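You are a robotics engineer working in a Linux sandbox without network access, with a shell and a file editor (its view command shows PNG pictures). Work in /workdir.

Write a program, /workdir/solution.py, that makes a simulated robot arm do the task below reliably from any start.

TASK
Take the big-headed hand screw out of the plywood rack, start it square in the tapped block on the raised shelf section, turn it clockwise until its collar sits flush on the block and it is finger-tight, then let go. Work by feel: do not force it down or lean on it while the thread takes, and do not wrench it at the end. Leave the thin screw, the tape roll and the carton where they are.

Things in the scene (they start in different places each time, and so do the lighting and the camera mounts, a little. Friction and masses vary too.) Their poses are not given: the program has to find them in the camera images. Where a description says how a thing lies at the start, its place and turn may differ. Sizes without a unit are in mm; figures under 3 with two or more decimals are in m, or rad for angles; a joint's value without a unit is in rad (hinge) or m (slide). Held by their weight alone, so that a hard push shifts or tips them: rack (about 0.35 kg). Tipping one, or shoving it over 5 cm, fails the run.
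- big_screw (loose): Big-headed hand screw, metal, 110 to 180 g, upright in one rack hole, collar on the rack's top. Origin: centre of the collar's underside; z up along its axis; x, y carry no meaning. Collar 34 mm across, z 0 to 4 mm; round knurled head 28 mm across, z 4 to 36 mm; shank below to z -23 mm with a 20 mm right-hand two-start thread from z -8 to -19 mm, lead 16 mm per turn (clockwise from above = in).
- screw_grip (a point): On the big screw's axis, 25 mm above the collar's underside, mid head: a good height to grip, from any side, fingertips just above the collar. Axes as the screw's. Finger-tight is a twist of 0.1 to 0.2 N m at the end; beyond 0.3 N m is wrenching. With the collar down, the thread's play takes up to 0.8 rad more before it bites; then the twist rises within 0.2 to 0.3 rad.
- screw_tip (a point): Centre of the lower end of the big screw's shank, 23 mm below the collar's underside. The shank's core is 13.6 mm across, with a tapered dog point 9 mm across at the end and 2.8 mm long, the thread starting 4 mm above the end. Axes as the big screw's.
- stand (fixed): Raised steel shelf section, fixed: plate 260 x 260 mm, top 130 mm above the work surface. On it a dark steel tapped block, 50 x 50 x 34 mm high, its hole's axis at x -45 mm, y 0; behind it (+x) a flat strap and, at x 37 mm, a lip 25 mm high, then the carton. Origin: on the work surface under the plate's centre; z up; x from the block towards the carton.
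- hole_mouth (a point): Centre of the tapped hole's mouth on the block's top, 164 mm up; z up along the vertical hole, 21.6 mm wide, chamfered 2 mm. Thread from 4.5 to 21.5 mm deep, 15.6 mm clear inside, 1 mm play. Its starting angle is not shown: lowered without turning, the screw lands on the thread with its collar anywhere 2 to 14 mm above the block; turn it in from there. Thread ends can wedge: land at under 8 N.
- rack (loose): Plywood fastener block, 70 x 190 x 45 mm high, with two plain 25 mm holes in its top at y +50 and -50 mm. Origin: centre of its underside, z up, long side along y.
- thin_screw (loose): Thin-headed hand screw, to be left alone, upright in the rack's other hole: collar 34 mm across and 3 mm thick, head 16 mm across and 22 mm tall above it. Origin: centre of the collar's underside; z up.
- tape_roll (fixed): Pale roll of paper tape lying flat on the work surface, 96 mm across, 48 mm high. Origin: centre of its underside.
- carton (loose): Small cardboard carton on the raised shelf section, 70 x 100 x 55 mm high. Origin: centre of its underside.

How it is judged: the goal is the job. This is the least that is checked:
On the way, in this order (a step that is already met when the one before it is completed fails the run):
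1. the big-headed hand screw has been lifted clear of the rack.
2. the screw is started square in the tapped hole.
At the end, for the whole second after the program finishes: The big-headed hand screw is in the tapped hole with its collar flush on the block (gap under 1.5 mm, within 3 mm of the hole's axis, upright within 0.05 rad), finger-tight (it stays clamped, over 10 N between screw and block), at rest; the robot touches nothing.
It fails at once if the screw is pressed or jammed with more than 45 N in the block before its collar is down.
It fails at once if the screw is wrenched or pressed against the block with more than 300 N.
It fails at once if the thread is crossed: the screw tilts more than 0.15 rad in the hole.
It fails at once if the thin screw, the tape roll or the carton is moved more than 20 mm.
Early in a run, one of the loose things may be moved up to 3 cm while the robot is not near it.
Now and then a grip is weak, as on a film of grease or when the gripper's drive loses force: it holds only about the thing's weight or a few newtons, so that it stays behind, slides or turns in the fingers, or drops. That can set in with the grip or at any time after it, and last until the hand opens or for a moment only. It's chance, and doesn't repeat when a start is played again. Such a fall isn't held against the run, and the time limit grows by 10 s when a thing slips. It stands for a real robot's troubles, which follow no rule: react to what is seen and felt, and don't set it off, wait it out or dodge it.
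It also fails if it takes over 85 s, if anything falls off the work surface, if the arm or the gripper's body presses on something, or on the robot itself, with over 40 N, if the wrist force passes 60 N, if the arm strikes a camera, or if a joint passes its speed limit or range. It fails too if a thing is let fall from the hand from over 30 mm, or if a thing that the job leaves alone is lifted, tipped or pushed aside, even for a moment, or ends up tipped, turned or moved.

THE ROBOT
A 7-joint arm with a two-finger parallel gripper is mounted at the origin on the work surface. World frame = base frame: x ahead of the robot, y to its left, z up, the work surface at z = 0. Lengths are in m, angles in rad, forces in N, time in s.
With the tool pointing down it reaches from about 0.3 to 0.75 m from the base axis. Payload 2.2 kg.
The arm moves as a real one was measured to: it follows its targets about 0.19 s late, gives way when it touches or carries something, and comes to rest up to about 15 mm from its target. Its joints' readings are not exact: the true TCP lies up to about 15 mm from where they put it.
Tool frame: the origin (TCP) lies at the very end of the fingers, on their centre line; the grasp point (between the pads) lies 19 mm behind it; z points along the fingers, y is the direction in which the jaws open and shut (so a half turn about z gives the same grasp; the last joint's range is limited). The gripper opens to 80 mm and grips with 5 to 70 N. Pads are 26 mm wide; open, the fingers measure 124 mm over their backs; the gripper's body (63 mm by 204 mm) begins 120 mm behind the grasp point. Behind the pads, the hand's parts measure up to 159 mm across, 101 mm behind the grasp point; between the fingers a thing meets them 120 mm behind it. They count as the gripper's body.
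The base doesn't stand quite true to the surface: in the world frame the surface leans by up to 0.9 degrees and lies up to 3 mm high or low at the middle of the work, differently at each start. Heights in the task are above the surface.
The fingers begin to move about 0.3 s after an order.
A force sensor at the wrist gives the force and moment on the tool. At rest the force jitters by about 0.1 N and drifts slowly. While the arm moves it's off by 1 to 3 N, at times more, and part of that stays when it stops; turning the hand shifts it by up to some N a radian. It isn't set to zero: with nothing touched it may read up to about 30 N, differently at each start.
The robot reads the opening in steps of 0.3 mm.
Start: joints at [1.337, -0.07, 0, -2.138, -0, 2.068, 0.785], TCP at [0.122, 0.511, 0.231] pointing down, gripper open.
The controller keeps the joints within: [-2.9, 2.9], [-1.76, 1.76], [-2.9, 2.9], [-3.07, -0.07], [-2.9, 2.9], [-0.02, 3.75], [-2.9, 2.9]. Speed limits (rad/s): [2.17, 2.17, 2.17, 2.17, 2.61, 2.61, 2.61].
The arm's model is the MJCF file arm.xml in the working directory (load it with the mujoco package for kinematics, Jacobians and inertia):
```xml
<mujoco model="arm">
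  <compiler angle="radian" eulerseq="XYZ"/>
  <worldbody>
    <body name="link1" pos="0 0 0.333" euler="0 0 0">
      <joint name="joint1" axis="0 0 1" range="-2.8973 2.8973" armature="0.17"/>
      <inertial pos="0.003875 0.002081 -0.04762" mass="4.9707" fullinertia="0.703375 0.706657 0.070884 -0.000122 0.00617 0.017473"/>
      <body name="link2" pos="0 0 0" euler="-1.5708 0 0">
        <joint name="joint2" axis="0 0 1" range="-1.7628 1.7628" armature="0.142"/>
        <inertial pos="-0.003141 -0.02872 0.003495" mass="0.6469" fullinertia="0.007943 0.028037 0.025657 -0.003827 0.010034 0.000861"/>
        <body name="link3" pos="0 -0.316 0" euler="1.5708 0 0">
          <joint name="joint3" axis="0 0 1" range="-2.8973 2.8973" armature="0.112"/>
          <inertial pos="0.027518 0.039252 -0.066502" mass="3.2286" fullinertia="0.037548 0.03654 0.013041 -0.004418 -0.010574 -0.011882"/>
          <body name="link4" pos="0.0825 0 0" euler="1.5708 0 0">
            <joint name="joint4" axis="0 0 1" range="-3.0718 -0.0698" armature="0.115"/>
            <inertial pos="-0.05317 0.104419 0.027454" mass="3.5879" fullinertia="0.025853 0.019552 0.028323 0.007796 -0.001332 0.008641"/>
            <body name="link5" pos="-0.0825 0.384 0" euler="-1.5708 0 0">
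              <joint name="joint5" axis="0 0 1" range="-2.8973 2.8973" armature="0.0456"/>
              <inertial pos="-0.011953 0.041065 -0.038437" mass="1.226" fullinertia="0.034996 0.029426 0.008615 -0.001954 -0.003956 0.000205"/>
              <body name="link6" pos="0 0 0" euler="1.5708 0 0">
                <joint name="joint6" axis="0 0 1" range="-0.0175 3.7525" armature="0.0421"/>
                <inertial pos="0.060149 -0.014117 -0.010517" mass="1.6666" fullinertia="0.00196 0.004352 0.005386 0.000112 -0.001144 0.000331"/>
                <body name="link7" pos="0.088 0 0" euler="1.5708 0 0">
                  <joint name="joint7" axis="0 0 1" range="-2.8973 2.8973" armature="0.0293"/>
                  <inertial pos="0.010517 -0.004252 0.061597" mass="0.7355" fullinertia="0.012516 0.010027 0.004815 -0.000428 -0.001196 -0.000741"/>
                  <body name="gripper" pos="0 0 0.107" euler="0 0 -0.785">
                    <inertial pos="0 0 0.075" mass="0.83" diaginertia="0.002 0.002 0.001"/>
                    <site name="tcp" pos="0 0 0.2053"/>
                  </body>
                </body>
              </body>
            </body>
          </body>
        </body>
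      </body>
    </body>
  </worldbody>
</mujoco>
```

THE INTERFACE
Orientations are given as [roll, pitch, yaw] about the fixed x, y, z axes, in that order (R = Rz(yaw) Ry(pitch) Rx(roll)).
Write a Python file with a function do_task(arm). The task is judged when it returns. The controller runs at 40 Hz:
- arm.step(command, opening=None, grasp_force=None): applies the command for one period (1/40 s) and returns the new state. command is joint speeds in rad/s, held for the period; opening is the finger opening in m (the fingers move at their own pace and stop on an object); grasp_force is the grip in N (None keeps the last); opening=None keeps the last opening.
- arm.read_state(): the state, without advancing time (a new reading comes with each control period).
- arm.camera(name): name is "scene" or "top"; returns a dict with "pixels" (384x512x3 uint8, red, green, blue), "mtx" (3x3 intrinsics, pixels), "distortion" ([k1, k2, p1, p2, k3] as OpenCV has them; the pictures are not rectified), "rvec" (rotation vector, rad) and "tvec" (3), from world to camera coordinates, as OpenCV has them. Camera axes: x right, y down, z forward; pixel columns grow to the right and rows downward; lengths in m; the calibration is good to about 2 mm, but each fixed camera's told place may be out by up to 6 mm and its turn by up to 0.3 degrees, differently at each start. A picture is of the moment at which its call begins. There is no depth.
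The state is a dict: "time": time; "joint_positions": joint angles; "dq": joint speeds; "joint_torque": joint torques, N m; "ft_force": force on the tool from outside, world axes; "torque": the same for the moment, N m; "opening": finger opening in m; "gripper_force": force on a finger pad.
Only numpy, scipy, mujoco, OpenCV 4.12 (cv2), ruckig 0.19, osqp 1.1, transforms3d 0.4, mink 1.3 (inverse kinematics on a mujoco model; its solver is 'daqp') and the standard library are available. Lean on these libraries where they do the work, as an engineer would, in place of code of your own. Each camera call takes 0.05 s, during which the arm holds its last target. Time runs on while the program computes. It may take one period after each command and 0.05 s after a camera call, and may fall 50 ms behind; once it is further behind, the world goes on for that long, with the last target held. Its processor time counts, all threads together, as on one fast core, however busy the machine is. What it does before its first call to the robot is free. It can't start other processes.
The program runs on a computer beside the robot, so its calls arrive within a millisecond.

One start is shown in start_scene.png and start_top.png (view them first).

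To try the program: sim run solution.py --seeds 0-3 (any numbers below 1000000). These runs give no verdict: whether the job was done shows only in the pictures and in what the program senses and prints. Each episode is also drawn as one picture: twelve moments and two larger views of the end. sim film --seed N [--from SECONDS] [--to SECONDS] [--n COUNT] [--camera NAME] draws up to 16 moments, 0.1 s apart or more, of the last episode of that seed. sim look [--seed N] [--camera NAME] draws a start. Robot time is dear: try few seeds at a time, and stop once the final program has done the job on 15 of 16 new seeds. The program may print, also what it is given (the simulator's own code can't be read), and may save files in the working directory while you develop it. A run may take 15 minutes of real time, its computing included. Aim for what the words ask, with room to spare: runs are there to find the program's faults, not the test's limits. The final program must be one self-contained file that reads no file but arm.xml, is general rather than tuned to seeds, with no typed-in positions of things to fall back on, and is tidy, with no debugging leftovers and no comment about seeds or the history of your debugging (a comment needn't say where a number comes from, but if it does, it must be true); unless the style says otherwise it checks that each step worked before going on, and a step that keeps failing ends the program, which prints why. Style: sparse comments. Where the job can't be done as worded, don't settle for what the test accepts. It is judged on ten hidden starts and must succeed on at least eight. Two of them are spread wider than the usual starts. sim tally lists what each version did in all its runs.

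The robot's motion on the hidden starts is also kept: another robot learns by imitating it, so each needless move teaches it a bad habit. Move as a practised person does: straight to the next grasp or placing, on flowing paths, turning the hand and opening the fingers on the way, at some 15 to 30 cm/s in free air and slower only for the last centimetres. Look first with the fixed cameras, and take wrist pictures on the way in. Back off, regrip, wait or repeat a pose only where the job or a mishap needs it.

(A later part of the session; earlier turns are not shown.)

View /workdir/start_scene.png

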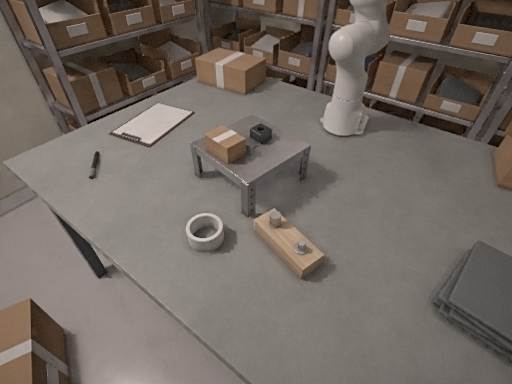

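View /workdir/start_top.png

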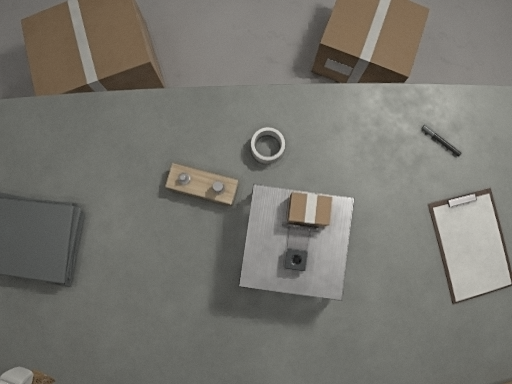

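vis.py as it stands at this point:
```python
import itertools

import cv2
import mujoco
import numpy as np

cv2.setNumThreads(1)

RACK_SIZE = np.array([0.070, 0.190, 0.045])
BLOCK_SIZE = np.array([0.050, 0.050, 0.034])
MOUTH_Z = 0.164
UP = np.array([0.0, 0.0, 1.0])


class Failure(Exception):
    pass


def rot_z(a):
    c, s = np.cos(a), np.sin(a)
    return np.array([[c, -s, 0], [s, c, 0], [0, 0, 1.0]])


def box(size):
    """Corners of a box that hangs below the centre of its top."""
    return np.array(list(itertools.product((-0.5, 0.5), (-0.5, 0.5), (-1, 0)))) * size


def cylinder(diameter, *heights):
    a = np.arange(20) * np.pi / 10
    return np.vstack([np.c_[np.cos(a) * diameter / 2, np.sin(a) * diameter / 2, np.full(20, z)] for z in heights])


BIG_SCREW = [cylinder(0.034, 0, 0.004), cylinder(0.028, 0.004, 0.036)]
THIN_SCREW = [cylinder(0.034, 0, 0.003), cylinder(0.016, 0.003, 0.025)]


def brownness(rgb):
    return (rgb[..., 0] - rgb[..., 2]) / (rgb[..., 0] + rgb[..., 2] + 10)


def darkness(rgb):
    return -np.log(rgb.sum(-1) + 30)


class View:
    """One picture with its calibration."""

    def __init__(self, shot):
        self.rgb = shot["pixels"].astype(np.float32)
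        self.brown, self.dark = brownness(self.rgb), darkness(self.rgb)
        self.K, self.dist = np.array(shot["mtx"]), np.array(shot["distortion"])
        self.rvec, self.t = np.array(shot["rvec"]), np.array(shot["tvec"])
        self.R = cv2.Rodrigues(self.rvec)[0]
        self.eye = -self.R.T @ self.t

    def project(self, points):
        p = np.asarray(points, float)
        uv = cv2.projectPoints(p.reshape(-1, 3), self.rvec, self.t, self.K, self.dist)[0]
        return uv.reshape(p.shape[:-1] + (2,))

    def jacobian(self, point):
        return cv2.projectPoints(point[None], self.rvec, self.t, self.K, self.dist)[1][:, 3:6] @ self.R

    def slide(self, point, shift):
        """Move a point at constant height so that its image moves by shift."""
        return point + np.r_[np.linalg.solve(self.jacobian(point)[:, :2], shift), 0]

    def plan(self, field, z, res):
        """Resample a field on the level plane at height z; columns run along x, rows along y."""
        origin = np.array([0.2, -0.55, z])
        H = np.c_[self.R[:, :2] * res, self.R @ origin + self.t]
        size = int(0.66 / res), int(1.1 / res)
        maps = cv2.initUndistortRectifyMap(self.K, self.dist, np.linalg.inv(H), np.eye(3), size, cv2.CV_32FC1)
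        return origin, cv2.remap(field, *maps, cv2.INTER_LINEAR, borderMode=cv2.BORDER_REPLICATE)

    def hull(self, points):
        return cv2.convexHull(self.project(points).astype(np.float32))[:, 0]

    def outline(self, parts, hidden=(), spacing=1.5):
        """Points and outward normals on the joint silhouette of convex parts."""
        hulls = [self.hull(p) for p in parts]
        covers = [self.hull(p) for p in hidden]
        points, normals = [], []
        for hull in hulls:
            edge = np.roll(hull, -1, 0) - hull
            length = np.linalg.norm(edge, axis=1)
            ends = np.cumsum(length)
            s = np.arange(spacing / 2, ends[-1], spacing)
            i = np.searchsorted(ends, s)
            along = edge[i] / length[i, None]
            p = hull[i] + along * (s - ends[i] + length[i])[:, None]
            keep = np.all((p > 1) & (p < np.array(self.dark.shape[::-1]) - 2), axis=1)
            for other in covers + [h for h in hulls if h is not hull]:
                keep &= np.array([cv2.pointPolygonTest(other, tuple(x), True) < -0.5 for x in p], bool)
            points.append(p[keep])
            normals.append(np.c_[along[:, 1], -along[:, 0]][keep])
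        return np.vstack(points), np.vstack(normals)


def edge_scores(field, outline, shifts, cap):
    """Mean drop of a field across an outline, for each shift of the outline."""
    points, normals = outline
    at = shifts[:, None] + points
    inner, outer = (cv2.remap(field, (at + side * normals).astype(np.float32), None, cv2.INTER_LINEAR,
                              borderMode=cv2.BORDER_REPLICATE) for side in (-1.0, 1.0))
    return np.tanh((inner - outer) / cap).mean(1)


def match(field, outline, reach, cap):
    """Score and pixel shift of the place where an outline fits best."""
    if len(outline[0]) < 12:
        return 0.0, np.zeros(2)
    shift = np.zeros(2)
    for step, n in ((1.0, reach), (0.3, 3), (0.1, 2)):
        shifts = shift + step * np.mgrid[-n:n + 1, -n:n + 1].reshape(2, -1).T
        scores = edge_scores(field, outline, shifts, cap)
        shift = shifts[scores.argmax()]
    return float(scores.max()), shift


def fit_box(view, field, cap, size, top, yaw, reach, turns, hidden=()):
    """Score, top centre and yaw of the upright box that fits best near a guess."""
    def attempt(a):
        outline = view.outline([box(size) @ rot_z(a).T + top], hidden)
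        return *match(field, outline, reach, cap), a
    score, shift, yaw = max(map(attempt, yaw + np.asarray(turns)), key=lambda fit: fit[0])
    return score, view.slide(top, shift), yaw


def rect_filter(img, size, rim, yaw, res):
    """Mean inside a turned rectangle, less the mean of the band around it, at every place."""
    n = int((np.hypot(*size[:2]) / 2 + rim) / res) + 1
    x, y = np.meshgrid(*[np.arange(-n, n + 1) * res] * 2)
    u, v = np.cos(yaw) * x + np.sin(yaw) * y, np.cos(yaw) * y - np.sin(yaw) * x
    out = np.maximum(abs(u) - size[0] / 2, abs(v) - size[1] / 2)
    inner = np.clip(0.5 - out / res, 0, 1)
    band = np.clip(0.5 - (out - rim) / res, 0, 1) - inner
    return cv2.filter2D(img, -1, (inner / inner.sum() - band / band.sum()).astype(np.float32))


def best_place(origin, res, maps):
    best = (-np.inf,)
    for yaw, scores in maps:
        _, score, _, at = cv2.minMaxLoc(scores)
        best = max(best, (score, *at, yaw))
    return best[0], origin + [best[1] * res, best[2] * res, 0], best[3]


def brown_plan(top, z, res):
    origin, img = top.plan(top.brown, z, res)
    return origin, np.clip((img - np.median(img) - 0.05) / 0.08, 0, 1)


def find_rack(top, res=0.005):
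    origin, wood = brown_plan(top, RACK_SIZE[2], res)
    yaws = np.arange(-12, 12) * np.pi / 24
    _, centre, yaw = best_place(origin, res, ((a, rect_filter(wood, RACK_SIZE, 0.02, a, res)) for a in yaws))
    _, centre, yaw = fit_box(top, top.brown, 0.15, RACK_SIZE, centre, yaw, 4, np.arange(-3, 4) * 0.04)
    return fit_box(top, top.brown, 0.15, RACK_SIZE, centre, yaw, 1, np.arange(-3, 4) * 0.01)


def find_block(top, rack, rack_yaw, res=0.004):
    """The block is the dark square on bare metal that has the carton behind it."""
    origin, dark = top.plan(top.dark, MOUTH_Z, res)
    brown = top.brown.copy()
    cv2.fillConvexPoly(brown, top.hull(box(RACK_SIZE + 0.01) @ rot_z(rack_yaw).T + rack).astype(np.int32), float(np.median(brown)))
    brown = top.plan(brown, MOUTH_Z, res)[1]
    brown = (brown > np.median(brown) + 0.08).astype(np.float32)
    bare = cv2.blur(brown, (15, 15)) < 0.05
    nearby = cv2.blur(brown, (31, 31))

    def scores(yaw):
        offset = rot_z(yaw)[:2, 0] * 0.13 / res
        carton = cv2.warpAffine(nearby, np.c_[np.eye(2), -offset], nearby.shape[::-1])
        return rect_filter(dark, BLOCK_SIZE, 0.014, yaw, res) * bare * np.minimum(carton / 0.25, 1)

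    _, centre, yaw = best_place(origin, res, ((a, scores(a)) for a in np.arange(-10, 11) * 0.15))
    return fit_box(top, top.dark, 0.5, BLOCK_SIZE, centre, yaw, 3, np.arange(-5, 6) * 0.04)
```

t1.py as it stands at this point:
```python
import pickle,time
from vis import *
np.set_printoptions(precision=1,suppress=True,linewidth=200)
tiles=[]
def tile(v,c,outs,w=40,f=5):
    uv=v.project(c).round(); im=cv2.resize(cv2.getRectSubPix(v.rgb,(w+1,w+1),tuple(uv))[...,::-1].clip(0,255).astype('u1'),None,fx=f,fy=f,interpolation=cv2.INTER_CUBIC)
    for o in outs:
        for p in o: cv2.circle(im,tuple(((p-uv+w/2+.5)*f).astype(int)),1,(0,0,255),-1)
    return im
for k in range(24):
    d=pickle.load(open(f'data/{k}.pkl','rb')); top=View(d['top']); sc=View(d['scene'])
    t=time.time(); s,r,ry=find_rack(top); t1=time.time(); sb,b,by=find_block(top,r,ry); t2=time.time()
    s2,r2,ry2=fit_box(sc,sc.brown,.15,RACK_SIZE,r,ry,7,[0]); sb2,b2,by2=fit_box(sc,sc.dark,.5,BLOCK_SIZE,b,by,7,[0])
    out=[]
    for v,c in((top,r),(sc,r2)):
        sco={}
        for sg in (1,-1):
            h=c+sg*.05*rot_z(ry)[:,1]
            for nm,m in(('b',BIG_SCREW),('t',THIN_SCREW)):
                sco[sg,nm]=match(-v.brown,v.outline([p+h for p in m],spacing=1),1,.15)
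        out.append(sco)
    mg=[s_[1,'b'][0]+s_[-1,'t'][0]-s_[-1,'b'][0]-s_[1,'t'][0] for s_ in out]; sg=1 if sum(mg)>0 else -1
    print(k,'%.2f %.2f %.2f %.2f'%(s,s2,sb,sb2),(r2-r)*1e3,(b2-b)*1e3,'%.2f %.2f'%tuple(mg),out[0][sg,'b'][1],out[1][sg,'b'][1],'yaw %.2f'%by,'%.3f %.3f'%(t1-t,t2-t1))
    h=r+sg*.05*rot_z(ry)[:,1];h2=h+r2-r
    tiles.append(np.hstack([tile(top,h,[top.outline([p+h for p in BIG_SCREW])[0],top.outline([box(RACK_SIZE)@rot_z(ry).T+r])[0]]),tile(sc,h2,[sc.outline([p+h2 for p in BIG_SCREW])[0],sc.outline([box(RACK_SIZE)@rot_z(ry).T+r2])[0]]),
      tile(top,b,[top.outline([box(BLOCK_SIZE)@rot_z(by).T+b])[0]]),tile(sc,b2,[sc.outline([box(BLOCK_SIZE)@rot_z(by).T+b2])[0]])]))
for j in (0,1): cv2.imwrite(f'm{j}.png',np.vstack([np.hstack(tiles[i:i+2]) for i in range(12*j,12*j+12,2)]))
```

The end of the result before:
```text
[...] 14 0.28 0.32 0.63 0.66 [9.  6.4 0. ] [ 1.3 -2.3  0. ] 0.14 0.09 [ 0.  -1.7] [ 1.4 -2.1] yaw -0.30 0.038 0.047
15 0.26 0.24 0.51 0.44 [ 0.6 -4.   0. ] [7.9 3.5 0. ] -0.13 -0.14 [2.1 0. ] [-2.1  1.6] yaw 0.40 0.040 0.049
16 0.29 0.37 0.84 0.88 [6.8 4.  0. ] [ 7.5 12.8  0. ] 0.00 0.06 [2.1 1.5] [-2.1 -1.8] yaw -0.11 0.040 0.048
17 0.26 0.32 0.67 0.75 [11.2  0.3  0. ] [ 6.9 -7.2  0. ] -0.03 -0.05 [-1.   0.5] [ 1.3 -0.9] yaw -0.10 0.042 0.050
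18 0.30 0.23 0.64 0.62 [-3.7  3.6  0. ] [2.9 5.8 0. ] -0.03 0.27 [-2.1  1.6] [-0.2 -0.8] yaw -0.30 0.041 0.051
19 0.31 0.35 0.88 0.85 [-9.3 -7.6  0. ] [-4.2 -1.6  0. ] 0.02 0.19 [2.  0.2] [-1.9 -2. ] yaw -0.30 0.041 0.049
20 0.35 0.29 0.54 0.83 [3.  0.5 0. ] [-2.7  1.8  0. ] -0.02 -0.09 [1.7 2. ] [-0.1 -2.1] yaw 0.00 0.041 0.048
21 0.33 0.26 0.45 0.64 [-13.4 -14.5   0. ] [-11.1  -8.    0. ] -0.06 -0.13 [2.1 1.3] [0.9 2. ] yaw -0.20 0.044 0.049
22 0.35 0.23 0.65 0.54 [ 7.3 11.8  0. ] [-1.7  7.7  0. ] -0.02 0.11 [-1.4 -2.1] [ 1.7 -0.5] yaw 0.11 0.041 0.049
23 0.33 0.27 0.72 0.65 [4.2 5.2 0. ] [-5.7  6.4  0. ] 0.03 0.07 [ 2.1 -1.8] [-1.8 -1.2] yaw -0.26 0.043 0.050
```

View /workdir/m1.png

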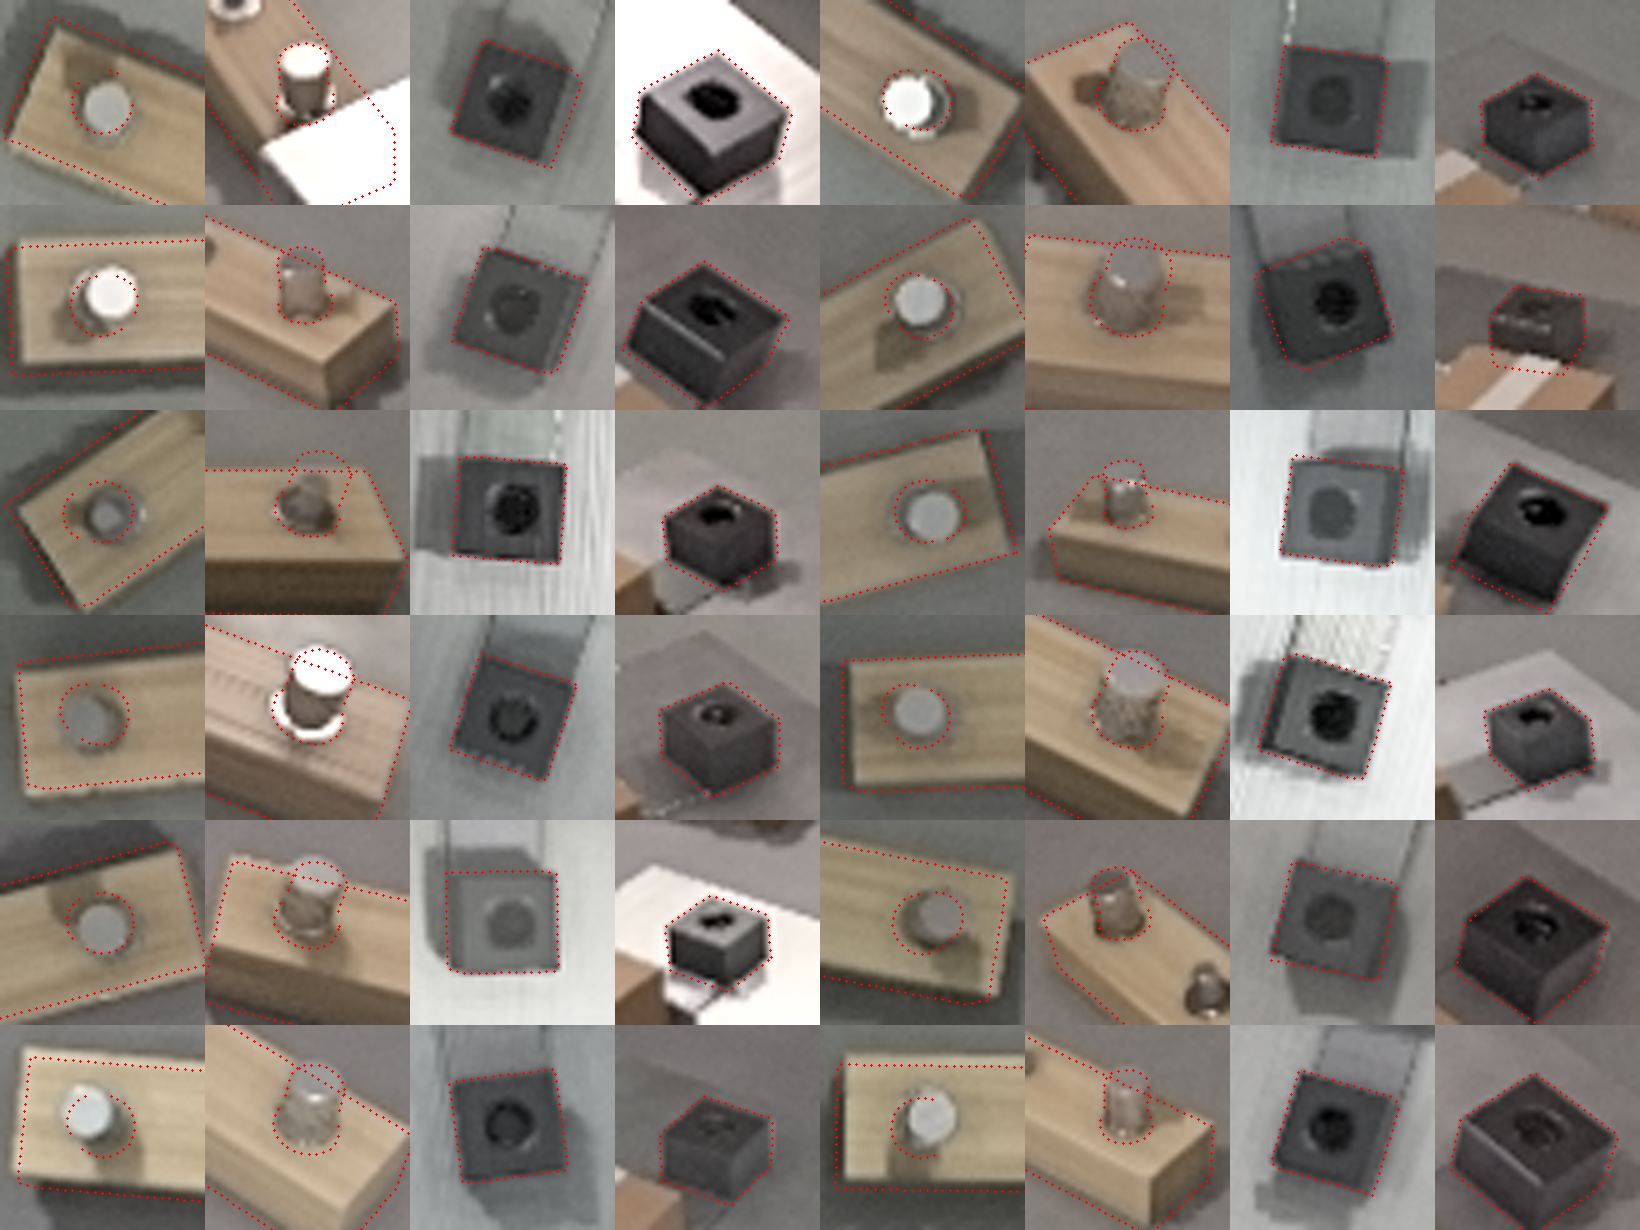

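```bash
cd /workdir; python - <<'E'
s=open('vis.py').read()
s=s.replace("self.brown, self.dark = brownness(self.rgb), darkness(self.rgb)","self.brown, self.dark = brownness(self.rgb), darkness(self.rgb)\n        self.red, self.blue = np.log(self.rgb[..., 0] + 10), np.log(self.rgb[..., 2] + 10)")
s=s.replace("top.brown, 0.15, RACK_SIZE,","top.red, 0.4, RACK_TOP,").replace("MOUTH_Z =","RACK_TOP = RACK_SIZE * [1, 1, 0]\nMOUTH_Z =")
open('vis.py','w').write(s)
s=open('t1.py').read()
s=s.replace("sc.brown,.15,RACK_SIZE","sc.red,.4,RACK_TOP").replace("box(RACK_SIZE)","box(RACK_TOP)")
s=s.replace("(('b',BIG_SCREW),('t',THIN_SCREW))","(('b',[cylinder(.028,.036)]),('t',[cylinder(.016,.025)]))").replace("match(-v.brown,v.outline([p+h for p in m],spacing=1),1,.15)","match(v.blue,v.outline([p+h for p in m],spacing=.7),1,.4)")
s=s.replace("sum(mg)>0","mg[0]>0").replace("'yaw","[round(out[0][a*sg,n][0],2) for a in (1,-1) for n in 'bt'],'yaw")
open('t1.py','w').write(s)
E
python t1.py
```

View /workdir/m1.png

```text
0 0.73 0.52 0.64 0.63 [-12.4  -7.1   0. ] [-18.4  -4.2   0. ] -0.44 -0.18 [ 0.6 -0.1] [0.3 1.1] [0.77, 0.41, 0.49, 0.58] yaw -0.34 0.049 0.055
1 0.91 0.76 0.74 0.59 [ 8.8 -7.9  0. ] [ 7.4 -6.   0. ] 0.55 0.36 [ 0.6 -0.4] [0.1 0.1] [0.66, 0.52, 0.21, 0.62] yaw 0.34 0.046 0.060
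2 0.81 0.64 0.80 0.59 [-1.5  9.7  0. ] [-7.6  3.   0. ] 0.57 -0.19 [0.2 0.8] [1.6 0. ] [0.43, 0.34, 0.09, 0.57] yaw -0.30 0.049 0.055
3 0.76 0.59 0.72 0.86 [-0.2 -1.6  0. ] [ 2.4 -0.6  0. ] -0.59 0.04 [ 0.7 -0.2] [-0.5  1.1] [0.71, 0.46, 0.22, 0.55] yaw -0.15 0.049 0.053
4 0.73 0.50 0.68 0.75 [3.1 5.1 0. ] [10.8  9.9  0. ] -0.26 -0.19 [-0.2  0.1] [0.  1.3] [0.76, 0.48, 0.66, 0.64] yaw 0.04 0.043 0.050
5 0.71 0.62 0.64 0.83 [-0.1 -5.1  0. ] [-8.1  0.1  0. ] 0.93 -0.18 [-0.1 -0.5] [1.  0.7] [0.87, 0.48, 0.24, 0.78] yaw -0.30 0.044 0.054
6 0.59 0.60 0.61 0.84 [5.5 1.4 0. ] [-1.4 -1.3  0. ] 0.88 0.10 [-0.2 -0.7] [0.7 0.5] [0.79, 0.4, 0.19, 0.68] yaw -0.08 0.043 0.054
7 0.72 0.31 0.64 0.68 [-3.4  2.4  0. ] [-2.8  5.6  0. ] -0.45 0.16 [0.3 0.1] [0.7 1.1] [0.75, 0.46, 0.4, 0.57] yaw -0.19 0.043 0.051
8 0.74 0.44 0.66 0.82 [5.5 3.6 0. ] [8.7 4.4 0. ] -0.56 -0.88 [ 0.1 -0.5] [-0.1 -0.1] [0.66, 0.45, 0.31, 0.65] yaw 0.19 0.048 0.052
9 0.84 0.69 0.78 0.60 [-8.3  1.2  0. ] [-10.    1.3   0. ] 0.48 -0.06 [ 0.  -0.2] [1.5 2.1] [0.72, 0.52, 0.19, 0.49] yaw 0.19 0.056 0.058
10 0.75 0.67 0.77 0.80 [4.3 0.2 0. ] [ 1.1 -0.6  0. ] -0.50 -0.30 [-0.9  0.2] [0.2 0.3] [0.83, 0.42, 0.65, 0.75] yaw -0.23 0.045 0.059
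11 0.82 0.58 0.44 0.62 [1.9 3.6 0. ] [-4.6  5.3  0. ] 0.86 0.21 [ 0.5 -0.4] [0.6 0.9] [0.87, 0.46, 0.26, 0.71] yaw -0.26 0.043 0.051
12 0.66 0.31 0.54 0.84 [ 8.4 -1.4  0. ] [8.6 0.8 0. ] 0.47 0.87 [-0.1 -0.7] [0.3 0.2] [0.77, 0.4, 0.48, 0.58] yaw -0.34 0.043 0.051
13 0.67 0.59 0.68 0.75 [-8.6 -2.6  0. ] [-8.5 -0.9  0. ] -0.87 -0.03 [-0.3 -0.2] [0.3 1.3] [0.93, 0.51, 0.25, 0.7] yaw -0.15 0.043 0.052
14 0.73 0.56 0.63 0.66 [7.4 6.7 0. ] [ 1.3 -2.3  0. ] 0.80 -0.13 [ 0.5 -0.2] [-2.1  0. ] [0.9, 0.5, 0.25, 0.66] yaw -0.30 0.046 0.056
15 0.72 0.51 0.51 0.44 [ 4.4 -0.9  0. ] [7.9 3.5 0. ] -1.04 -0.03 [-0.5  0.4] [0.1 0.3] [0.88, 0.48, 0.19, 0.83] yaw 0.40 0.046 0.052
16 0.77 0.57 0.84 0.88 [ 7.8 11.1  0. ] [ 7.5 12.8  0. ] -0.89 0.03 [-0.2 -0.1] [-1.8  0.7] [0.61, 0.38, 0.07, 0.73] yaw -0.11 0.041 0.054
17 0.66 0.49 0.67 0.75 [15.4 -5.9  0. ] [ 6.9 -7.2  0. ] -0.46 -0.03 [ 0.4 -0.1] [1.5 1.9] [0.77, 0.44, 0.51, 0.63] yaw -0.10 0.044 0.055
18 0.82 0.51 0.64 0.62 [3.4 1.5 0. ] [2.9 5.8 0. ] 0.38 1.04 [ 0.9 -0.1] [-0.1 -0.1] [0.36, 0.33, 0.13, 0.48] yaw -0.30 0.044 0.052
19 0.76 0.74 0.88 0.85 [-7.9 -2.4  0. ] [-4.2 -1.6  0. ] 0.77 0.47 [-0.2  0.3] [-0.5 -0.1] [0.68, 0.37, 0.16, 0.62] yaw -0.30 0.045 0.050
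20 0.83 0.62 0.54 0.83 [5.4 2.7 0. ] [-2.7  1.8  0. ] -0.71 -0.26 [-0.3 -0.3] [ 0.3 -0.2] [0.66, 0.35, 0.2, 0.6] yaw 0.00 0.043 0.050
21 0.75 0.51 0.45 0.64 [-9.6 -9.8  0. ] [-11.1  -8.    0. ] -0.57 0.43 [-0.8  0.7] [2.1 1.5] [0.49, 0.43, 0.19, 0.7] yaw -0.20 0.042 0.055
22 0.88 0.49 0.65 0.54 [-0.8  5.9  0. ] [-1.7  7.7  0. ] 0.25 0.04 [0.1 0. ] [0.1 0.5] [0.69, 0.51, 0.34, 0.42] yaw 0.11 0.045 0.054
23 0.85 0.41 0.72 0.65 [-4.1  5.3  0. ] [-5.7  6.4  0. ] 0.30 -0.19 [-0.4 -0.2] [0.  0.9] [0.71, 0.44, 0.47, 0.49] yaw -0.26 0.043 0.053
```

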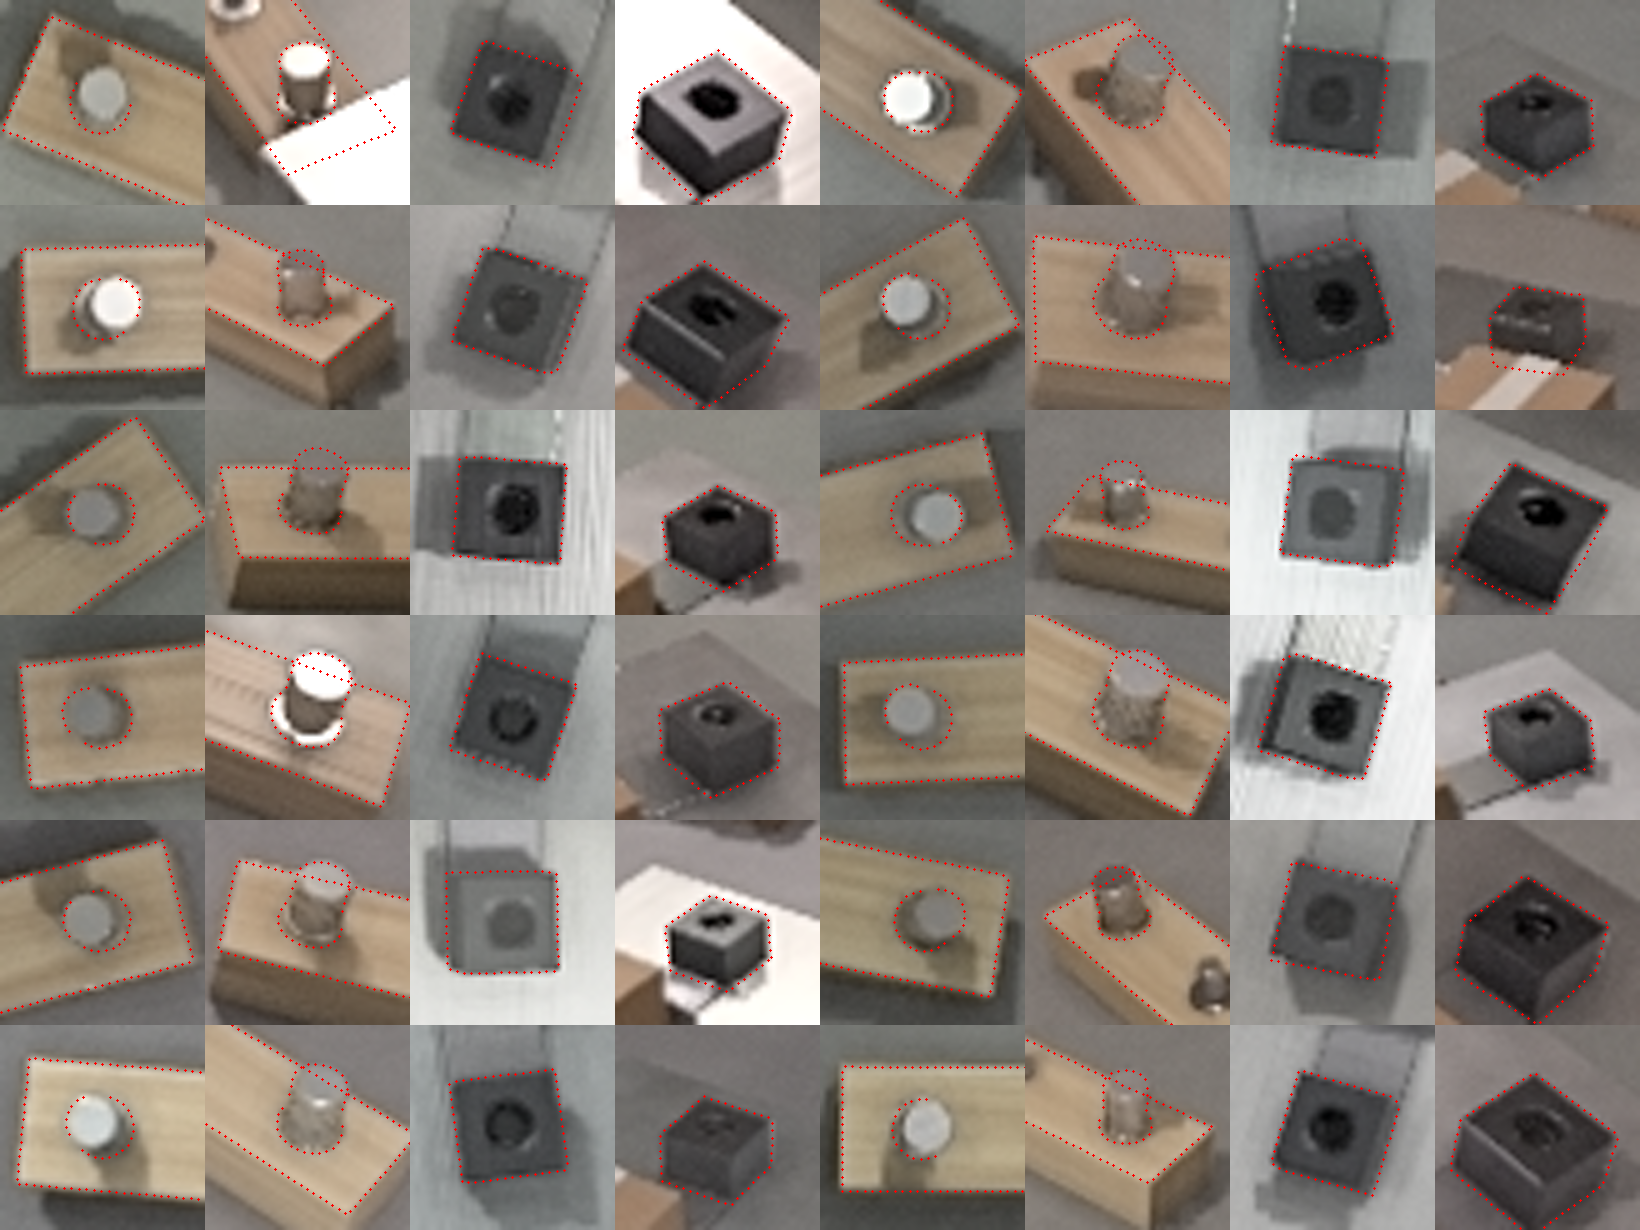

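```bash
cd /workdir; cat > ctl.py <<'E'
DT = 1 / 40
DOWN = np.diag([1.0, -1.0, -1.0])
# The arm's spring and dry friction, as identified from its joint torques.
JOINT_STIFFNESS = np.diag([42.0, 45, 62, 26, 35, 24, 13])
TOOL_STIFFNESS = np.diag([360.0] * 3 + [10.0] * 3)
JOINT_FRICTION = np.array([0.7, 1.05, 0.5, 0.95, 0.3, 0.65, 0.4])
DELAY_STEPS, RESPONSE_TIME = 3, 0.115
TOP_SPEED = 1.95
DRIVEN = [0, 1, 3, 4, 5]


class Glide:
    """A jerk-limited reference that can be given a new target at any time."""

    def __init__(self, position, acceleration, jerk):
        n = np.size(position)
        self.otg, self.path, self.now = ruckig.Ruckig(n), ruckig.Trajectory(n), ruckig.InputParameter(n)
        self.now.current_position = list(np.atleast_1d(position))
        self.now.max_acceleration, self.now.max_jerk = [acceleration] * n, [jerk] * n
        self.now.synchronization = ruckig.Synchronization.Phase

    @property
    def position(self):
        return np.array(self.now.current_position)

    def advance(self, target, speed, dt):
        now = self.now
        now.target_position, now.max_velocity = list(np.atleast_1d(target)), [speed] * now.degrees_of_freedom
        self.otg.calculate(now, self.path)
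        now.current_position, now.current_velocity, now.current_acceleration = self.path.at_time(dt)
        return self.position


class Robot:
    """Moves the hand, pointing down, in the coordinates x, y, z and wrist angle."""

    def __init__(self, arm):
        self.model = mujoco.MjModel.from_xml_path("arm.xml")
        self.data = mujoco.MjData(self.model)
        self.arm = arm
        self.opening, self.grip = 0.08, 30.0
        self.sense(arm.read_state())
        self.goal, self.sent = self.q.copy(), self.q.copy()
        self.slack = np.zeros(7)
        self.down = -UP
        self.restart()

    def kinematics(self, q):
        self.data.qpos[:] = q
        mujoco.mj_kinematics(self.model, self.data)
        mujoco.mj_comPos(self.model, self.data)
        J = np.zeros((6, 7))
        mujoco.mj_jacSite(self.model, self.data, J[:3], J[3:], 0)
        return self.data.site_xpos[0].copy(), self.data.site_xmat[0].reshape(3, 3).copy(), J

    def sense(self, state):
        self.state, self.time = state, state["time"]
        self.q = np.array(state["joint_positions"])
        self.tcp, self.R, self.J = self.kinematics(self.q)
        self.pose = np.r_[self.tcp, self.q[6]]

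    def restart(self):
        """Start the free-air reference afresh from where the hand is."""
        self.xy, self.z, self.wrist = Glide(self.tcp[:2], 0.6, 3), Glide(self.tcp[2], 0.6, 4), Glide(self.q[6], 4, 25)
        self.reference, self.clock = self.pose.copy(), self.time
        self.trail = collections.deque([self.pose.copy()] * DELAY_STEPS, DELAY_STEPS)
        self.expected = self.pose.copy()

    def drive(self, move):
        """Shift the hand's target by move within one period, taking up the joints' dry friction."""
        tilt = 2.5 * DT * np.cross(self.R[:, 2], self.down)
        dq = np.zeros(7)
        J = self.kinematics(self.q + 0.19 * np.array(self.state["dq"]))[2]
        dq[DRIVEN] = np.linalg.solve(J[:5, DRIVEN], np.r_[move[:3], tilt[:2]])
        dq[6] = move[3]
        self.goal += dq
        self.slack = np.clip(self.slack + np.clip(dq / 0.0004, -0.5, 0.5), -1, 1)
        spring = JOINT_STIFFNESS + J.T @ TOOL_STIFFNESS @ J
        target = self.goal + np.linalg.solve(spring, 0.7 * JOINT_FRICTION * self.slack)
        target = np.clip(target, self.model.jnt_range[:, 0] + 0.03, self.model.jnt_range[:, 1] - 0.03)
        command = np.clip((target - self.sent) / DT, -TOP_SPEED, TOP_SPEED)
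        self.sent += command * DT
        self.sense(self.arm.step(command, opening=self.opening, grasp_force=self.grip))

    def steer(self, xy, z, wrist, speed=0.28, climb=0.2, pause=0.0):
        """One period of free motion towards a target; pause is a hold that will follow it."""
        dt = np.clip(self.time + DT + pause / 2 - self.clock, 0, 0.1)
        self.clock = self.time + DT + pause / 2
        ahead = np.r_[self.xy.advance(xy, speed, dt), self.z.advance(z, climb, dt), self.wrist.advance(wrist, 1.6, dt)]
        move = ahead - self.reference + 2.5 * DT * np.clip(self.expected - self.pose, -0.015, 0.015)
        self.reference = ahead
        self.drive(move)
        self.elapse(1)

    def elapse(self, periods):
        for _ in range(periods):
            self.expected += (self.trail[0] - self.expected) * (1 - np.exp(-DT / RESPONSE_TIME))
            self.trail.append(self.reference)

    def shoot(self, name):
        before = self.time
        shot = self.arm.camera(name)
        self.sense(self.arm.read_state())
        self.elapse(round((self.time - before) / DT))
        return shot
E
cat > ex2_body.py <<'E'
import pickle,os
def do_task(arm):
    ts,ss=arm.camera('top'),arm.camera('scene'); top=View(ts)
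    _,r,ry=find_rack(top); _,b,by=find_block(top,r,ry)
    rb=Robot(arm); L=[];S=[]
    def go(xy,z,w,T,shots=True,**k):
        for i in range(int(T*40)):
            sh=shots and i%8==7
            rb.steer(xy,z,w,pause=.05*sh,**k); L.append(dict(rb.state,ref=rb.reference,exp=rb.expected.copy(),pose=rb.pose,ax=rb.R[:,2]))
            if sh:
                n=('top','scene')[len(S)%2]; st=rb.state; S.append((n,st,rb.shoot(n)))
    az=np.arctan2(r[1],r[0]); w=az+.785-np.pi
    rb.opening=.06
    go(r[:2],.235,w,2.2); go(r[:2],.115,w,1.6)
    go(r[:2],.24,w,.8); rb.opening=.028; go(b[:2],.24,-2.75,2); go(b[:2],.205,-2.75,1.2)
    for d in ([.003,0],[.003,.003],[0,0]): go(b[:2]+d,.205,-2.75,1,False)
    pickle.dump((ts,ss,L,S),open(f'cal/{r[0]:.3f}_{r[1]:.3f}.pkl','wb'))
E
mkdir -p cal; (echo "import collections, ruckig"; cat vis.py ctl.py ex2_body.py) > ex2.py; sim run ex2.py --seeds 0-1; cat > t5.py <<'E'
import pickle,glob,numpy as np
np.set_printoptions(precision=1,suppress=True,linewidth=200)
ts,ss,L,S=pickle.load(open(sorted(glob.glob('cal/*'))[0],'rb'))
for i,l in list(enumerate(L))[1::4]: print('%.2f'%l['time'],l['ref']*1e3,(l['pose']-l['exp'])*1e3,l['ax'][:2]*1e3,(l['pose']-L[i-1]['pose'])*1e3/(l['time']-L[i-1]['time']))
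E
python t5.py
```

```text
seed 0: ran (14.22 s, 0.07 s of it while the program computed)
  peaks (forces smoothed over 0.04 s; joint_speed as a share of its limit): {'wrist_N': 1.84, 'joint_speed': 0.68}
seed 1: ran (14.27 s, 0.12 s of it while the program computed)
  peaks (forces smoothed over 0.04 s; joint_speed as a share of its limit): {'wrist_N': 1.94, 'joint_speed': 0.69}
seed 0 drawn, picture: /workdir/pics/film_27_0.png
seed 1 drawn, picture: /workdir/pics/film_27_1.png
2 run
0.22 [122.5 510.5 231.4 784.5] [-0.  0. -0.  0.] [-0.   0.4] [-2.  -0.9 -1.2 -0.6]
0.32 [124.1 508.9 233.  770.9] [-0.   0.1 -0.   0.5] [-0.   0.5] [-0.2  1.   0.1  3.9]
0.47 [135.4 497.9 235.  683.9] [-1.2  2.2 -1.8  9.2] [-0.   0.4] [  20.7   -8.5   -1.8 -227.1]
0.57 [150.4 483.3 235.  575.9] [-2.5  5.3 -2.9 17.5] [-0.1  0. ] [  57.8  -39.8   -2.7 -491.7]
0.72 [183.9 450.6 235.  353. ] [-4.7  9.3 -4.8 33.5] [-1.8 -5.4] [  160.8  -148.3   -11.7 -1052.2]
0.82 [211.1 424.3 235.  193. ] [-3.4  9.1 -5.5 53.4] [-3.7 -9.1] [  217.4  -204.1    -2.5 -1196.2]
0.97 [253.1 383.8 235.  -47. ] [-1.1  6.5 -5.1 47.5] [ -6.9 -11.3] [  297.4  -302.4     6.2 -1666.8]
1.07 [ 281.1  356.9  235.  -207. ] [ 2.5  0.5 -3.9 54.8] [-8.3 -8.9] [  284.6  -307.3    14.6 -1463.7]
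1.22 [ 323.1  316.4  235.  -447. ] [ 1.8 -4.9 -1.5 46.8] [-6.6 -2. ] [  279.6  -312.6    16.2 -1690.9]
1.32 [ 351.1  289.4  235.  -607. ] [ 1.4 -8.5 -0.  58.1] [-4.1  2.5] [  255.8  -277.5    14.6 -1437.2]
1.47 [ 393.1  248.9  235.  -847. ] [-2.7 -7.2  0.6 56.3] [-1.   5.3] [  260.8  -282.2    -4.2 -1665. ]
1.57 [  420.7   222.1   235.  -1007. ] [-5.2 -9.1 -0.  69.6] [1.6 6.9] [  240.8  -271.5    -3.3 -1434.8]
1.72 [  456.    187.2   235.  -1247. ] [-9.4 -8.1  0.6 66.8] [7.6 9. ] [  265.8  -268.1     6.6 -1682.1]
1.82 [  472.4   170.8   235.  -1407. ] [-8.1 -9.9  0.9 78.7] [9.3 8.3] [  242.2  -231.5     4.3 -1455.7]
1.97 [  485.8   157.4   235.  -1646.9] [-3.4 -8.9  0.6 72.9] [11.2  7.1] [  201.9  -145.6    -7.6 -1699. ]
2.07 [  488.2   155.    235.  -1798.2] [ 1.2 -7.7 -1.2 87.9] [10.2  5.8] [  137.5   -72.6   -21.1 -1436.5]
2.22 [  488.4   154.8   235.  -1964.1] [ 4.8 -1.8 -4.4 71.1] [4.1 3. ] [   43.5    16.9   -15.4 -1676. ]
2.32 [  488.4   154.8   235.  -2024.8] [ 4.8  2.6 -5.3 53.2] [0.1 1.2] [    7.7    26.4    -2.4 -1421.9]
2.47 [  488.4   154.8   235.  -2049.6] [  3.3   6.3  -4.7 -20.5] [0.5 1. ] [  -4.8    7.     2.7 -929.7]
2.57 [  488.4   154.8   235.  -2049.7] [  2.8   6.5  -4.3 -42.4] [0.4 0.9] [  -3.9   -1.6    5.5 -386.1]
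2.72 [  488.4   154.8   235.  -2049.7] [  1.8   6.4  -3.1 -35.9] [-0.6  0.7] [-6.1  0.2 11.5 -3.5]
2.82 [  488.4   154.8   235.  -2049.7] [  1.3   6.2  -2.  -31.7] [-0.4  0.8] [-5.2 -0.4 10.5 -1. ]
2.97 [  488.4   154.8   234.7 -2049.7] [  0.9   5.1  -0.4 -29.4] [-0.3  0.8] [ -0.1 -10.4  10.6   1.7]
3.07 [  488.4   154.8   231.4 -2049.7] [  1.1   4.    0.6 -29. ] [0.5 1.1] [  4.2 -11.1   6.1  -0.1]
3.22 [  488.4   154.8   215.7 -2049.7] [  0.3   1.8   3.6 -28.7] [-2.6  0.1] [-21.3 -19.1 -28.5   0.5]
3.32 [  488.4   154.8   198.2 -2049.7] [ -1.6   0.2   6.4 -28.7] [-6.9 -1.2] [-10.7 -10.4 -67.7   1.5]
3.47 [  488.4   154.8   168.3 -2049.7] [ -2.3  -0.8   9.6 -28.7] [-3.3 -0.2] [  -0.3   -0.8 -174.9    1. ]
3.57 [  488.4   154.8   148.6 -2049.7] [ -3.4  -1.4   6.9 -28.6] [-3.6 -0.5] [  -7.1   -2.6 -211.     0.6]
3.72 [  488.4   154.8   125.6 -2049.7] [ -4.2  -1.7   2.1 -28.6] [-2.5 -0.5] [  -3.2   -0.8 -229.3    0.6]
3.82 [  488.4   154.8   117.6 -2049.7] [ -5.1  -2.   -3.1 -28.6] [-5.1 -1.6] [  -3.    -1.9 -188.9    1.8]
3.97 [  488.4   154.8   115.  -2049.7] [ -4.6  -1.9  -8.  -26.5] [-8.3 -3. ] [  9.7   0.4 -94.6  21.9]
4.07 [  488.4   154.8   115.  -2049.7] [ -4.2  -1.9  -9.2 -24.6] [-10.9  -3.9] [ -7.2  -2.2 -33.6  20.7]
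4.22 [  488.4   154.8   115.  -2049.7] [ -1.7  -1.   -4.9 -20.5] [-6.4 -2.5] [31.4 11.2 26.3 31.9]
4.32 [  488.4   154.8   115.  -2049.7] [  1.1  -0.1  -1.9 -17.9] [-0.9 -0.7] [22.4 10.  22.2 30.7]
4.47 [  488.4   154.8   115.  -2049.7] [  2.7   0.3   0.4 -13. ] [3.3 0.6] [ 6.3  1.4 11.8 31.1]
4.57 [  488.4   154.8   115.  -2049.7] [  2.9   0.4   1.  -10.5] [4.3 1. ] [ 3.3  3.3  5.7 26.1]
4.72 [  488.4   154.8   115.  -2049.7] [ 3.   0.4  1.2 -6.3] [4.7 1. ] [-1.3 -3.1 -1.9 26.8]
4.82 [  488.4   154.8   115.  -2049.7] [ 3.   0.4  1.2 -4.4] [4.7 1. ] [-0.3  0.1 -0.8 19.3]
4.97 [  488.4   154.8   115.3 -2049.7] [ 2.9  0.4  1.2 -2.2] [4.7 1. ] [-0.7  1.3 -0.3 11.2]
5.07 [  488.4   154.8   118.6 -2049.7] [ 2.7  0.4  0.8 -1.3] [4.2 0.9] [-2.1  2.6 -2.2  6.6]
5.22 [  488.4   154.8   134.3 -2049.7] [ 1.8  0.  -2.9 -0.6] [1.7 0.1] [-20.5  -5.3  15.1   4.4]
5.32 [  488.4   154.8   151.8 -2049.7] [ 0.3 -0.3 -6.4 -0.5] [-2.  -0.9] [-15.9  -3.4  62.7  -1.2]
5.47 [  488.4   154.8   181.7 -2049.7] [-0.9 -0.8 -9.8 -0.6] [-7.4 -2.4] [ -6.9  -4.3 176.7   0.3]
5.57 [  488.4   154.8   201.6 -2049.7] [-0.8 -0.6 -6.6 -0.6] [-5.7 -1.6] [ -2.7  -0.7 216.7  -1.7]
5.72 [  488.4   154.8   226.4 -2049.7] [-1.6 -0.8 -0.7 -0.5] [-1.7  0.2] [-10.9  -4.  241.8   2.3]
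5.82 [  488.4   154.8   235.9 -2049.7] [-2.2 -0.8  5.2 -0.6] [3.8 2.2] [ -9.3   2.1 206.    1.1]
5.97 [  488.4   154.6   240.  -2051.5] [-3.1 -0.9 10.6 -0.4] [9.6 4.3] [ -4.3   0.2 108.4  -0.4]
6.07 [  487.9   152.1   240.  -2072. ] [-3.  -0.7 11.1  0.8] [11.5  4.9] [ 9.2  2.4 28.7 -0.5]
6.22 [  486.9   138.6   240.  -2174. ] [-3.1  2.1  5.7 16.2] [6.8 3.4] [ -10.5  -18.6  -31.  -268.7]
6.32 [  486.3   122.1   240.  -2290. ] [-3.5  4.4  2.2 26.7] [1.  1.6] [  -6.6  -62.7  -29.2 -570.9]
6.47 [  485.4    86.7   240.  -2494. ] [-1.6  7.2 -2.1 39.8] [-7.3 -0.7] [   11.1  -180.7   -24.2 -1109. ]
6.57 [  484.8    59.1   240.  -2613.6] [ 0.   5.5 -4.  49.8] [-11.7  -1.3] [    7.4  -232.1   -14.2 -1225. ]
6.72 [  483.9    17.1   240.  -2722.8] [ 0.9  2.  -4.3 24.3] [-13.9  -0.4] [   -7.6  -314.9     3.9 -1285.8]
6.82 [  483.3   -10.9   240.  -2747.3] [ 0.2 -2.8 -3.3  5.2] [-12.6   0.8] [ -17.1 -299.7   10.9 -881.8]
6.97 [  482.3   -52.9   240.  -2750. ] [ -1.6  -4.1  -1.1 -12.3] [-7.4  2. ] [ -17.6 -290.9   16.2 -326.8]
7.07 [  481.7   -80.9   240.  -2750. ] [ -2.5  -4.6  -0.1 -14.2] [-5.1  2.4] [ -15.4 -261.8    2.3  -27.7]
7.22 [  480.7  -122.9   240.  -2750. ] [-5.4 -0.3 -0.  -6. ] [-3.6  2.6] [ -27.1 -265.3    1.2   -2.4]
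7.32 [  480.1  -150.9   240.  -2750. ] [-7.6  0.5  0.2 -4.2] [-1.1  2.3] [ -24.  -259.1    3.5    0.4]
7.47 [  479.1  -192.9   240.  -2750. ] [-8.8  2.9  1.4 -3.2] [3. 1.] [  -6.3 -285.2   10.     1.4]
7.57 [  478.5  -220.8   240.  -2750. ] [-8.3  1.8  2.1 -3.1] [ 5.8 -0.4] [   1.4 -275.5    5.4   -2. ]
7.72 [  477.5  -258.9   240.  -2750. ] [-6.3  2.1  2.1 -2.9] [ 9.2 -2.9] [  11.4 -290.6   -1.4    2.6]
7.82 [  476.9  -278.    240.  -2750. ] [-4.8 -0.5  1.1 -2.9] [10.6 -4.5] [  11.6 -263.8  -12.4   -0.5]
7.97 [  475.9  -295.3   240.  -2750. ] [-2.  -3.3 -1.2 -2.9] [10.3 -5.7] [  11.6 -202.8  -14.7    0.7]
8.07 [  475.2  -299.7   240.  -2750. ] [-0.3 -5.5 -2.9 -2.9] [ 7.  -4.5] [  10.5 -133.   -17.3   -0.4]
8.22 [  474.8  -300.5   240.  -2750. ] [ 2.7 -5.6 -4.2 -2.9] [ 1.3 -1.4] [ 13.3 -38.2  -4.6   0.4]
8.32 [  474.8  -300.5   240.  -2750. ] [ 4.3 -3.9 -3.8 -2.9] [ 0.7 -1. ] [11.8  3.2  7.1  2.2]
8.47 [  474.8  -300.5   239.7 -2750. ] [ 5.4 -1.1 -3.5 -2.9] [ 1.4 -1.3] [ 6.6 10.1  2.7 -1.2]
8.57 [  474.8  -300.5   236.4 -2750. ] [ 5.9 -0.3 -2.9 -2.9] [ 1.9 -1.6] [ 1.5 -0.9  5.3 -0.6]
8.72 [  474.8  -300.5   222.8 -2750. ] [ 5.5  0.2  1.2 -1.2] [ 1.  -1.1] [-10.5   5.9 -15.2  14.5]
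8.82 [  474.8  -300.5   212.7 -2750. ] [ 3.3  1.2  4.4 -0.4] [-3.4  1.7] [-21.4  10.6 -47.4   8.2]
8.97 [  474.8  -300.5   205.4 -2750. ] [0.4 1.7 4.9 0.2] [-6.3  3.4] [ -17.7   -0.7 -103.5    0.2]
9.07 [  474.8  -300.5   205.  -2750. ] [-1.1  1.8  0.9  0.2] [-8.6  4.9] [-14.5  -0.7 -89.5  -2.2]
9.22 [  474.8  -300.5   205.  -2750. ] [-1.9  1.3 -3.4  0.2] [-8.9  5. ] [ -1.8  -1.9 -24.1   0.3]
9.32 [  474.8  -300.5   205.  -2750. ] [-1.5  0.8 -3.1  0.2] [-6.6  3.6] [ 9.5 -6.5  3.7  1.1]
9.47 [  474.8  -300.5   205.  -2750. ] [-0.6  0.3 -2.2  0.2] [-3.4  1.6] [ 1.9 -0.5  4.1 -0.3]
9.57 [  474.8  -300.5   205.  -2750. ] [-0.5  0.1 -1.6  0.2] [-2.6  1.1] [1.3 0.  4.  1.4]
9.72 [  474.8  -300.5   205.  -2750. ] [-0.4  0.1 -0.9  0.2] [-1.6  0.4] [ 1.1 -0.   3.8  1. ]
9.82 [  474.8  -300.5   205.  -2750. ] [-0.3  0.  -0.5  0.2] [-0.9  0. ] [1.1 0.1 3.6 2.5]
9.97 [  475.   -300.5   205.  -2750. ] [-0.2 -0.  -0.1  0.2] [-0.4 -0.3] [ 1.   0.1  2.8 -1.2]
10.07 [  476.6  -300.4   205.  -2750. ] [-0.3 -0.1  0.   0.2] [-0.2 -0.4] [ 0.7 -0.7  1.3 -0.6]
10.17 [  477.7  -300.5   205.  -2750. ] [-0.9 -0.2  0.3  0.2] [ 0.4 -0.8] [ 4.8 -1.6  5.3 -1. ]
10.27 [  477.8  -300.5   205.  -2750. ] [-1.2 -0.5  1.1  0.2] [ 1.8 -1.7] [10.5 -0.2  9.2  0.3]
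10.37 [  477.8  -300.5   205.  -2750. ] [-1.1 -0.5  1.7  0.2] [ 2.9 -2.4] [ 5.2  0.1  3.1 -4.2]
10.47 [  477.8  -300.5   205.  -2750. ] [-0.9 -0.4  1.9  0.2] [ 3.3 -2.7] [ 2.6  0.2 -0.   1.1]
10.57 [  477.8  -300.5   205.  -2750. ] [-0.7 -0.2  1.7  0.2] [ 3.1 -2.5] [ 2.5  2.9 -4.6 -2.3]
10.67 [  477.8  -300.5   205.  -2750. ] [-0.5 -0.1  1.2  0.2] [ 2.4 -2.1] [ 2.  -0.3 -5.5  4. ]
10.77 [  477.8  -300.5   205.  -2750. ] [-0.3 -0.1  0.6  0.2] [ 1.7 -1.6] [ 3.4  2.1 -5.6  0.2]
10.87 [  477.8  -300.5   205.  -2750. ] [-0.1 -0.2  0.1  0.2] [ 1.1 -1.3] [ 0.9 -1.9 -5.8  2. ]
10.97 [  477.8  -300.4   205.  -2750. ] [ 0.1 -0.3 -0.2  0.2] [ 0.7 -1.1] [ 1.9 -1.3 -1.  -1.4]
11.07 [  477.8  -299.1   205.  -2750. ] [ 0.3 -0.4 -0.3  0.2] [ 0.8 -1.1] [ 3.7  0.4  1.7 -0.4]
11.17 [  477.8  -297.6   205.  -2750. ] [ 0.4 -0.8 -0.4  0.2] [ 0.6 -1. ] [ 4.8  6.5  1.  -2.1]
11.27 [  477.8  -297.5   205.  -2750. ] [ 0.8 -1.3 -0.4  0.2] [ 0.6 -1. ] [6.  9.8 0.5 0.2]
11.37 [  477.8  -297.5   205.  -2750. ] [ 1.4 -1.  -0.3  0.2] [ 0.6 -1. ] [ 4.6  6.7  0.5 -1.9]
11.47 [  477.8  -297.5   205.  -2750. ] [ 1.8 -0.7 -0.3  0.2] [ 0.6 -1.1] [ 2.2  2.4 -0.2  2.1]
11.57 [  477.8  -297.5   205.  -2750. ] [ 1.8 -0.7 -0.4  0.2] [ 0.6 -1. ] [-1.3 -2.1  0.4 -1.3]
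11.67 [  477.8  -297.5   205.  -2750. ] [ 1.8 -0.7 -0.4  0.2] [ 0.6 -1. ] [ 0.4  1.9 -1.4 -2.3]
11.77 [  477.8  -297.5   205.  -2750. ] [ 1.8 -0.7 -0.4  0.2] [ 0.6 -1. ] [ 0.7  1.1  0.3 -0.2]
11.87 [  477.8  -297.5   205.  -2750. ] [ 1.8 -0.8 -0.4  0.2] [ 0.7 -1. ] [ 1.7  1.4  0.6 -1.3]
11.97 [  477.7  -297.5   205.  -2750. ] [ 1.8 -0.8 -0.4  0.2] [ 0.6 -1. ] [-0.7 -0.5  0.6  1.2]
12.07 [  476.4  -298.8   205.  -2750. ] [ 1.8 -0.8 -0.3  0.2] [ 0.7 -1. ] [-2.1 -2.6  0.6  1.1]
12.17 [  474.9  -300.3   205.  -2750. ] [ 2.4 -0.3 -0.2  0.2] [ 0.9 -1.2] [-4.5 -5.8  1.4  2. ]
12.27 [  474.8  -300.5   205.  -2750. ] [ 2.3 -0.1 -0.2  0.2] [ 0.6 -1. ] [-16.6 -12.5  -2.6   1.1]
12.37 [  474.8  -300.5   205.  -2750. ] [ 1.3 -0.6 -0.2  0.3] [ 0.2 -0.7] [-15.7 -11.7   1.    3.8]
12.47 [  474.8  -300.5   205.  -2750. ] [ 0.4 -1.  -0.1  0.2] [ 0.1 -0.6] [-8.6 -2.9  2.3  1.3]
12.57 [  474.8  -300.5   205.  -2750. ] [ 0.  -0.9  0.1  0.2] [ 0.1 -0.7] [-3.8  2.1  0.9 -1. ]
12.67 [  474.8  -300.5   205.  -2750. ] [-0.2 -0.7  0.2  0.2] [ 0.3 -0.7] [-1.9  1.6  2.1  0.8]
12.77 [  474.8  -300.5   205.  -2750. ] [-0.3 -0.6  0.3  0.2] [ 0.2 -0.7] [-1.9  2.6  0.2  2.5]
12.87 [  474.8  -300.5   205.  -2750. ] [-0.4 -0.5  0.2  0.1] [ 0.1 -0.6] [-1.2  1.7 -2.3 -1.8]
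```

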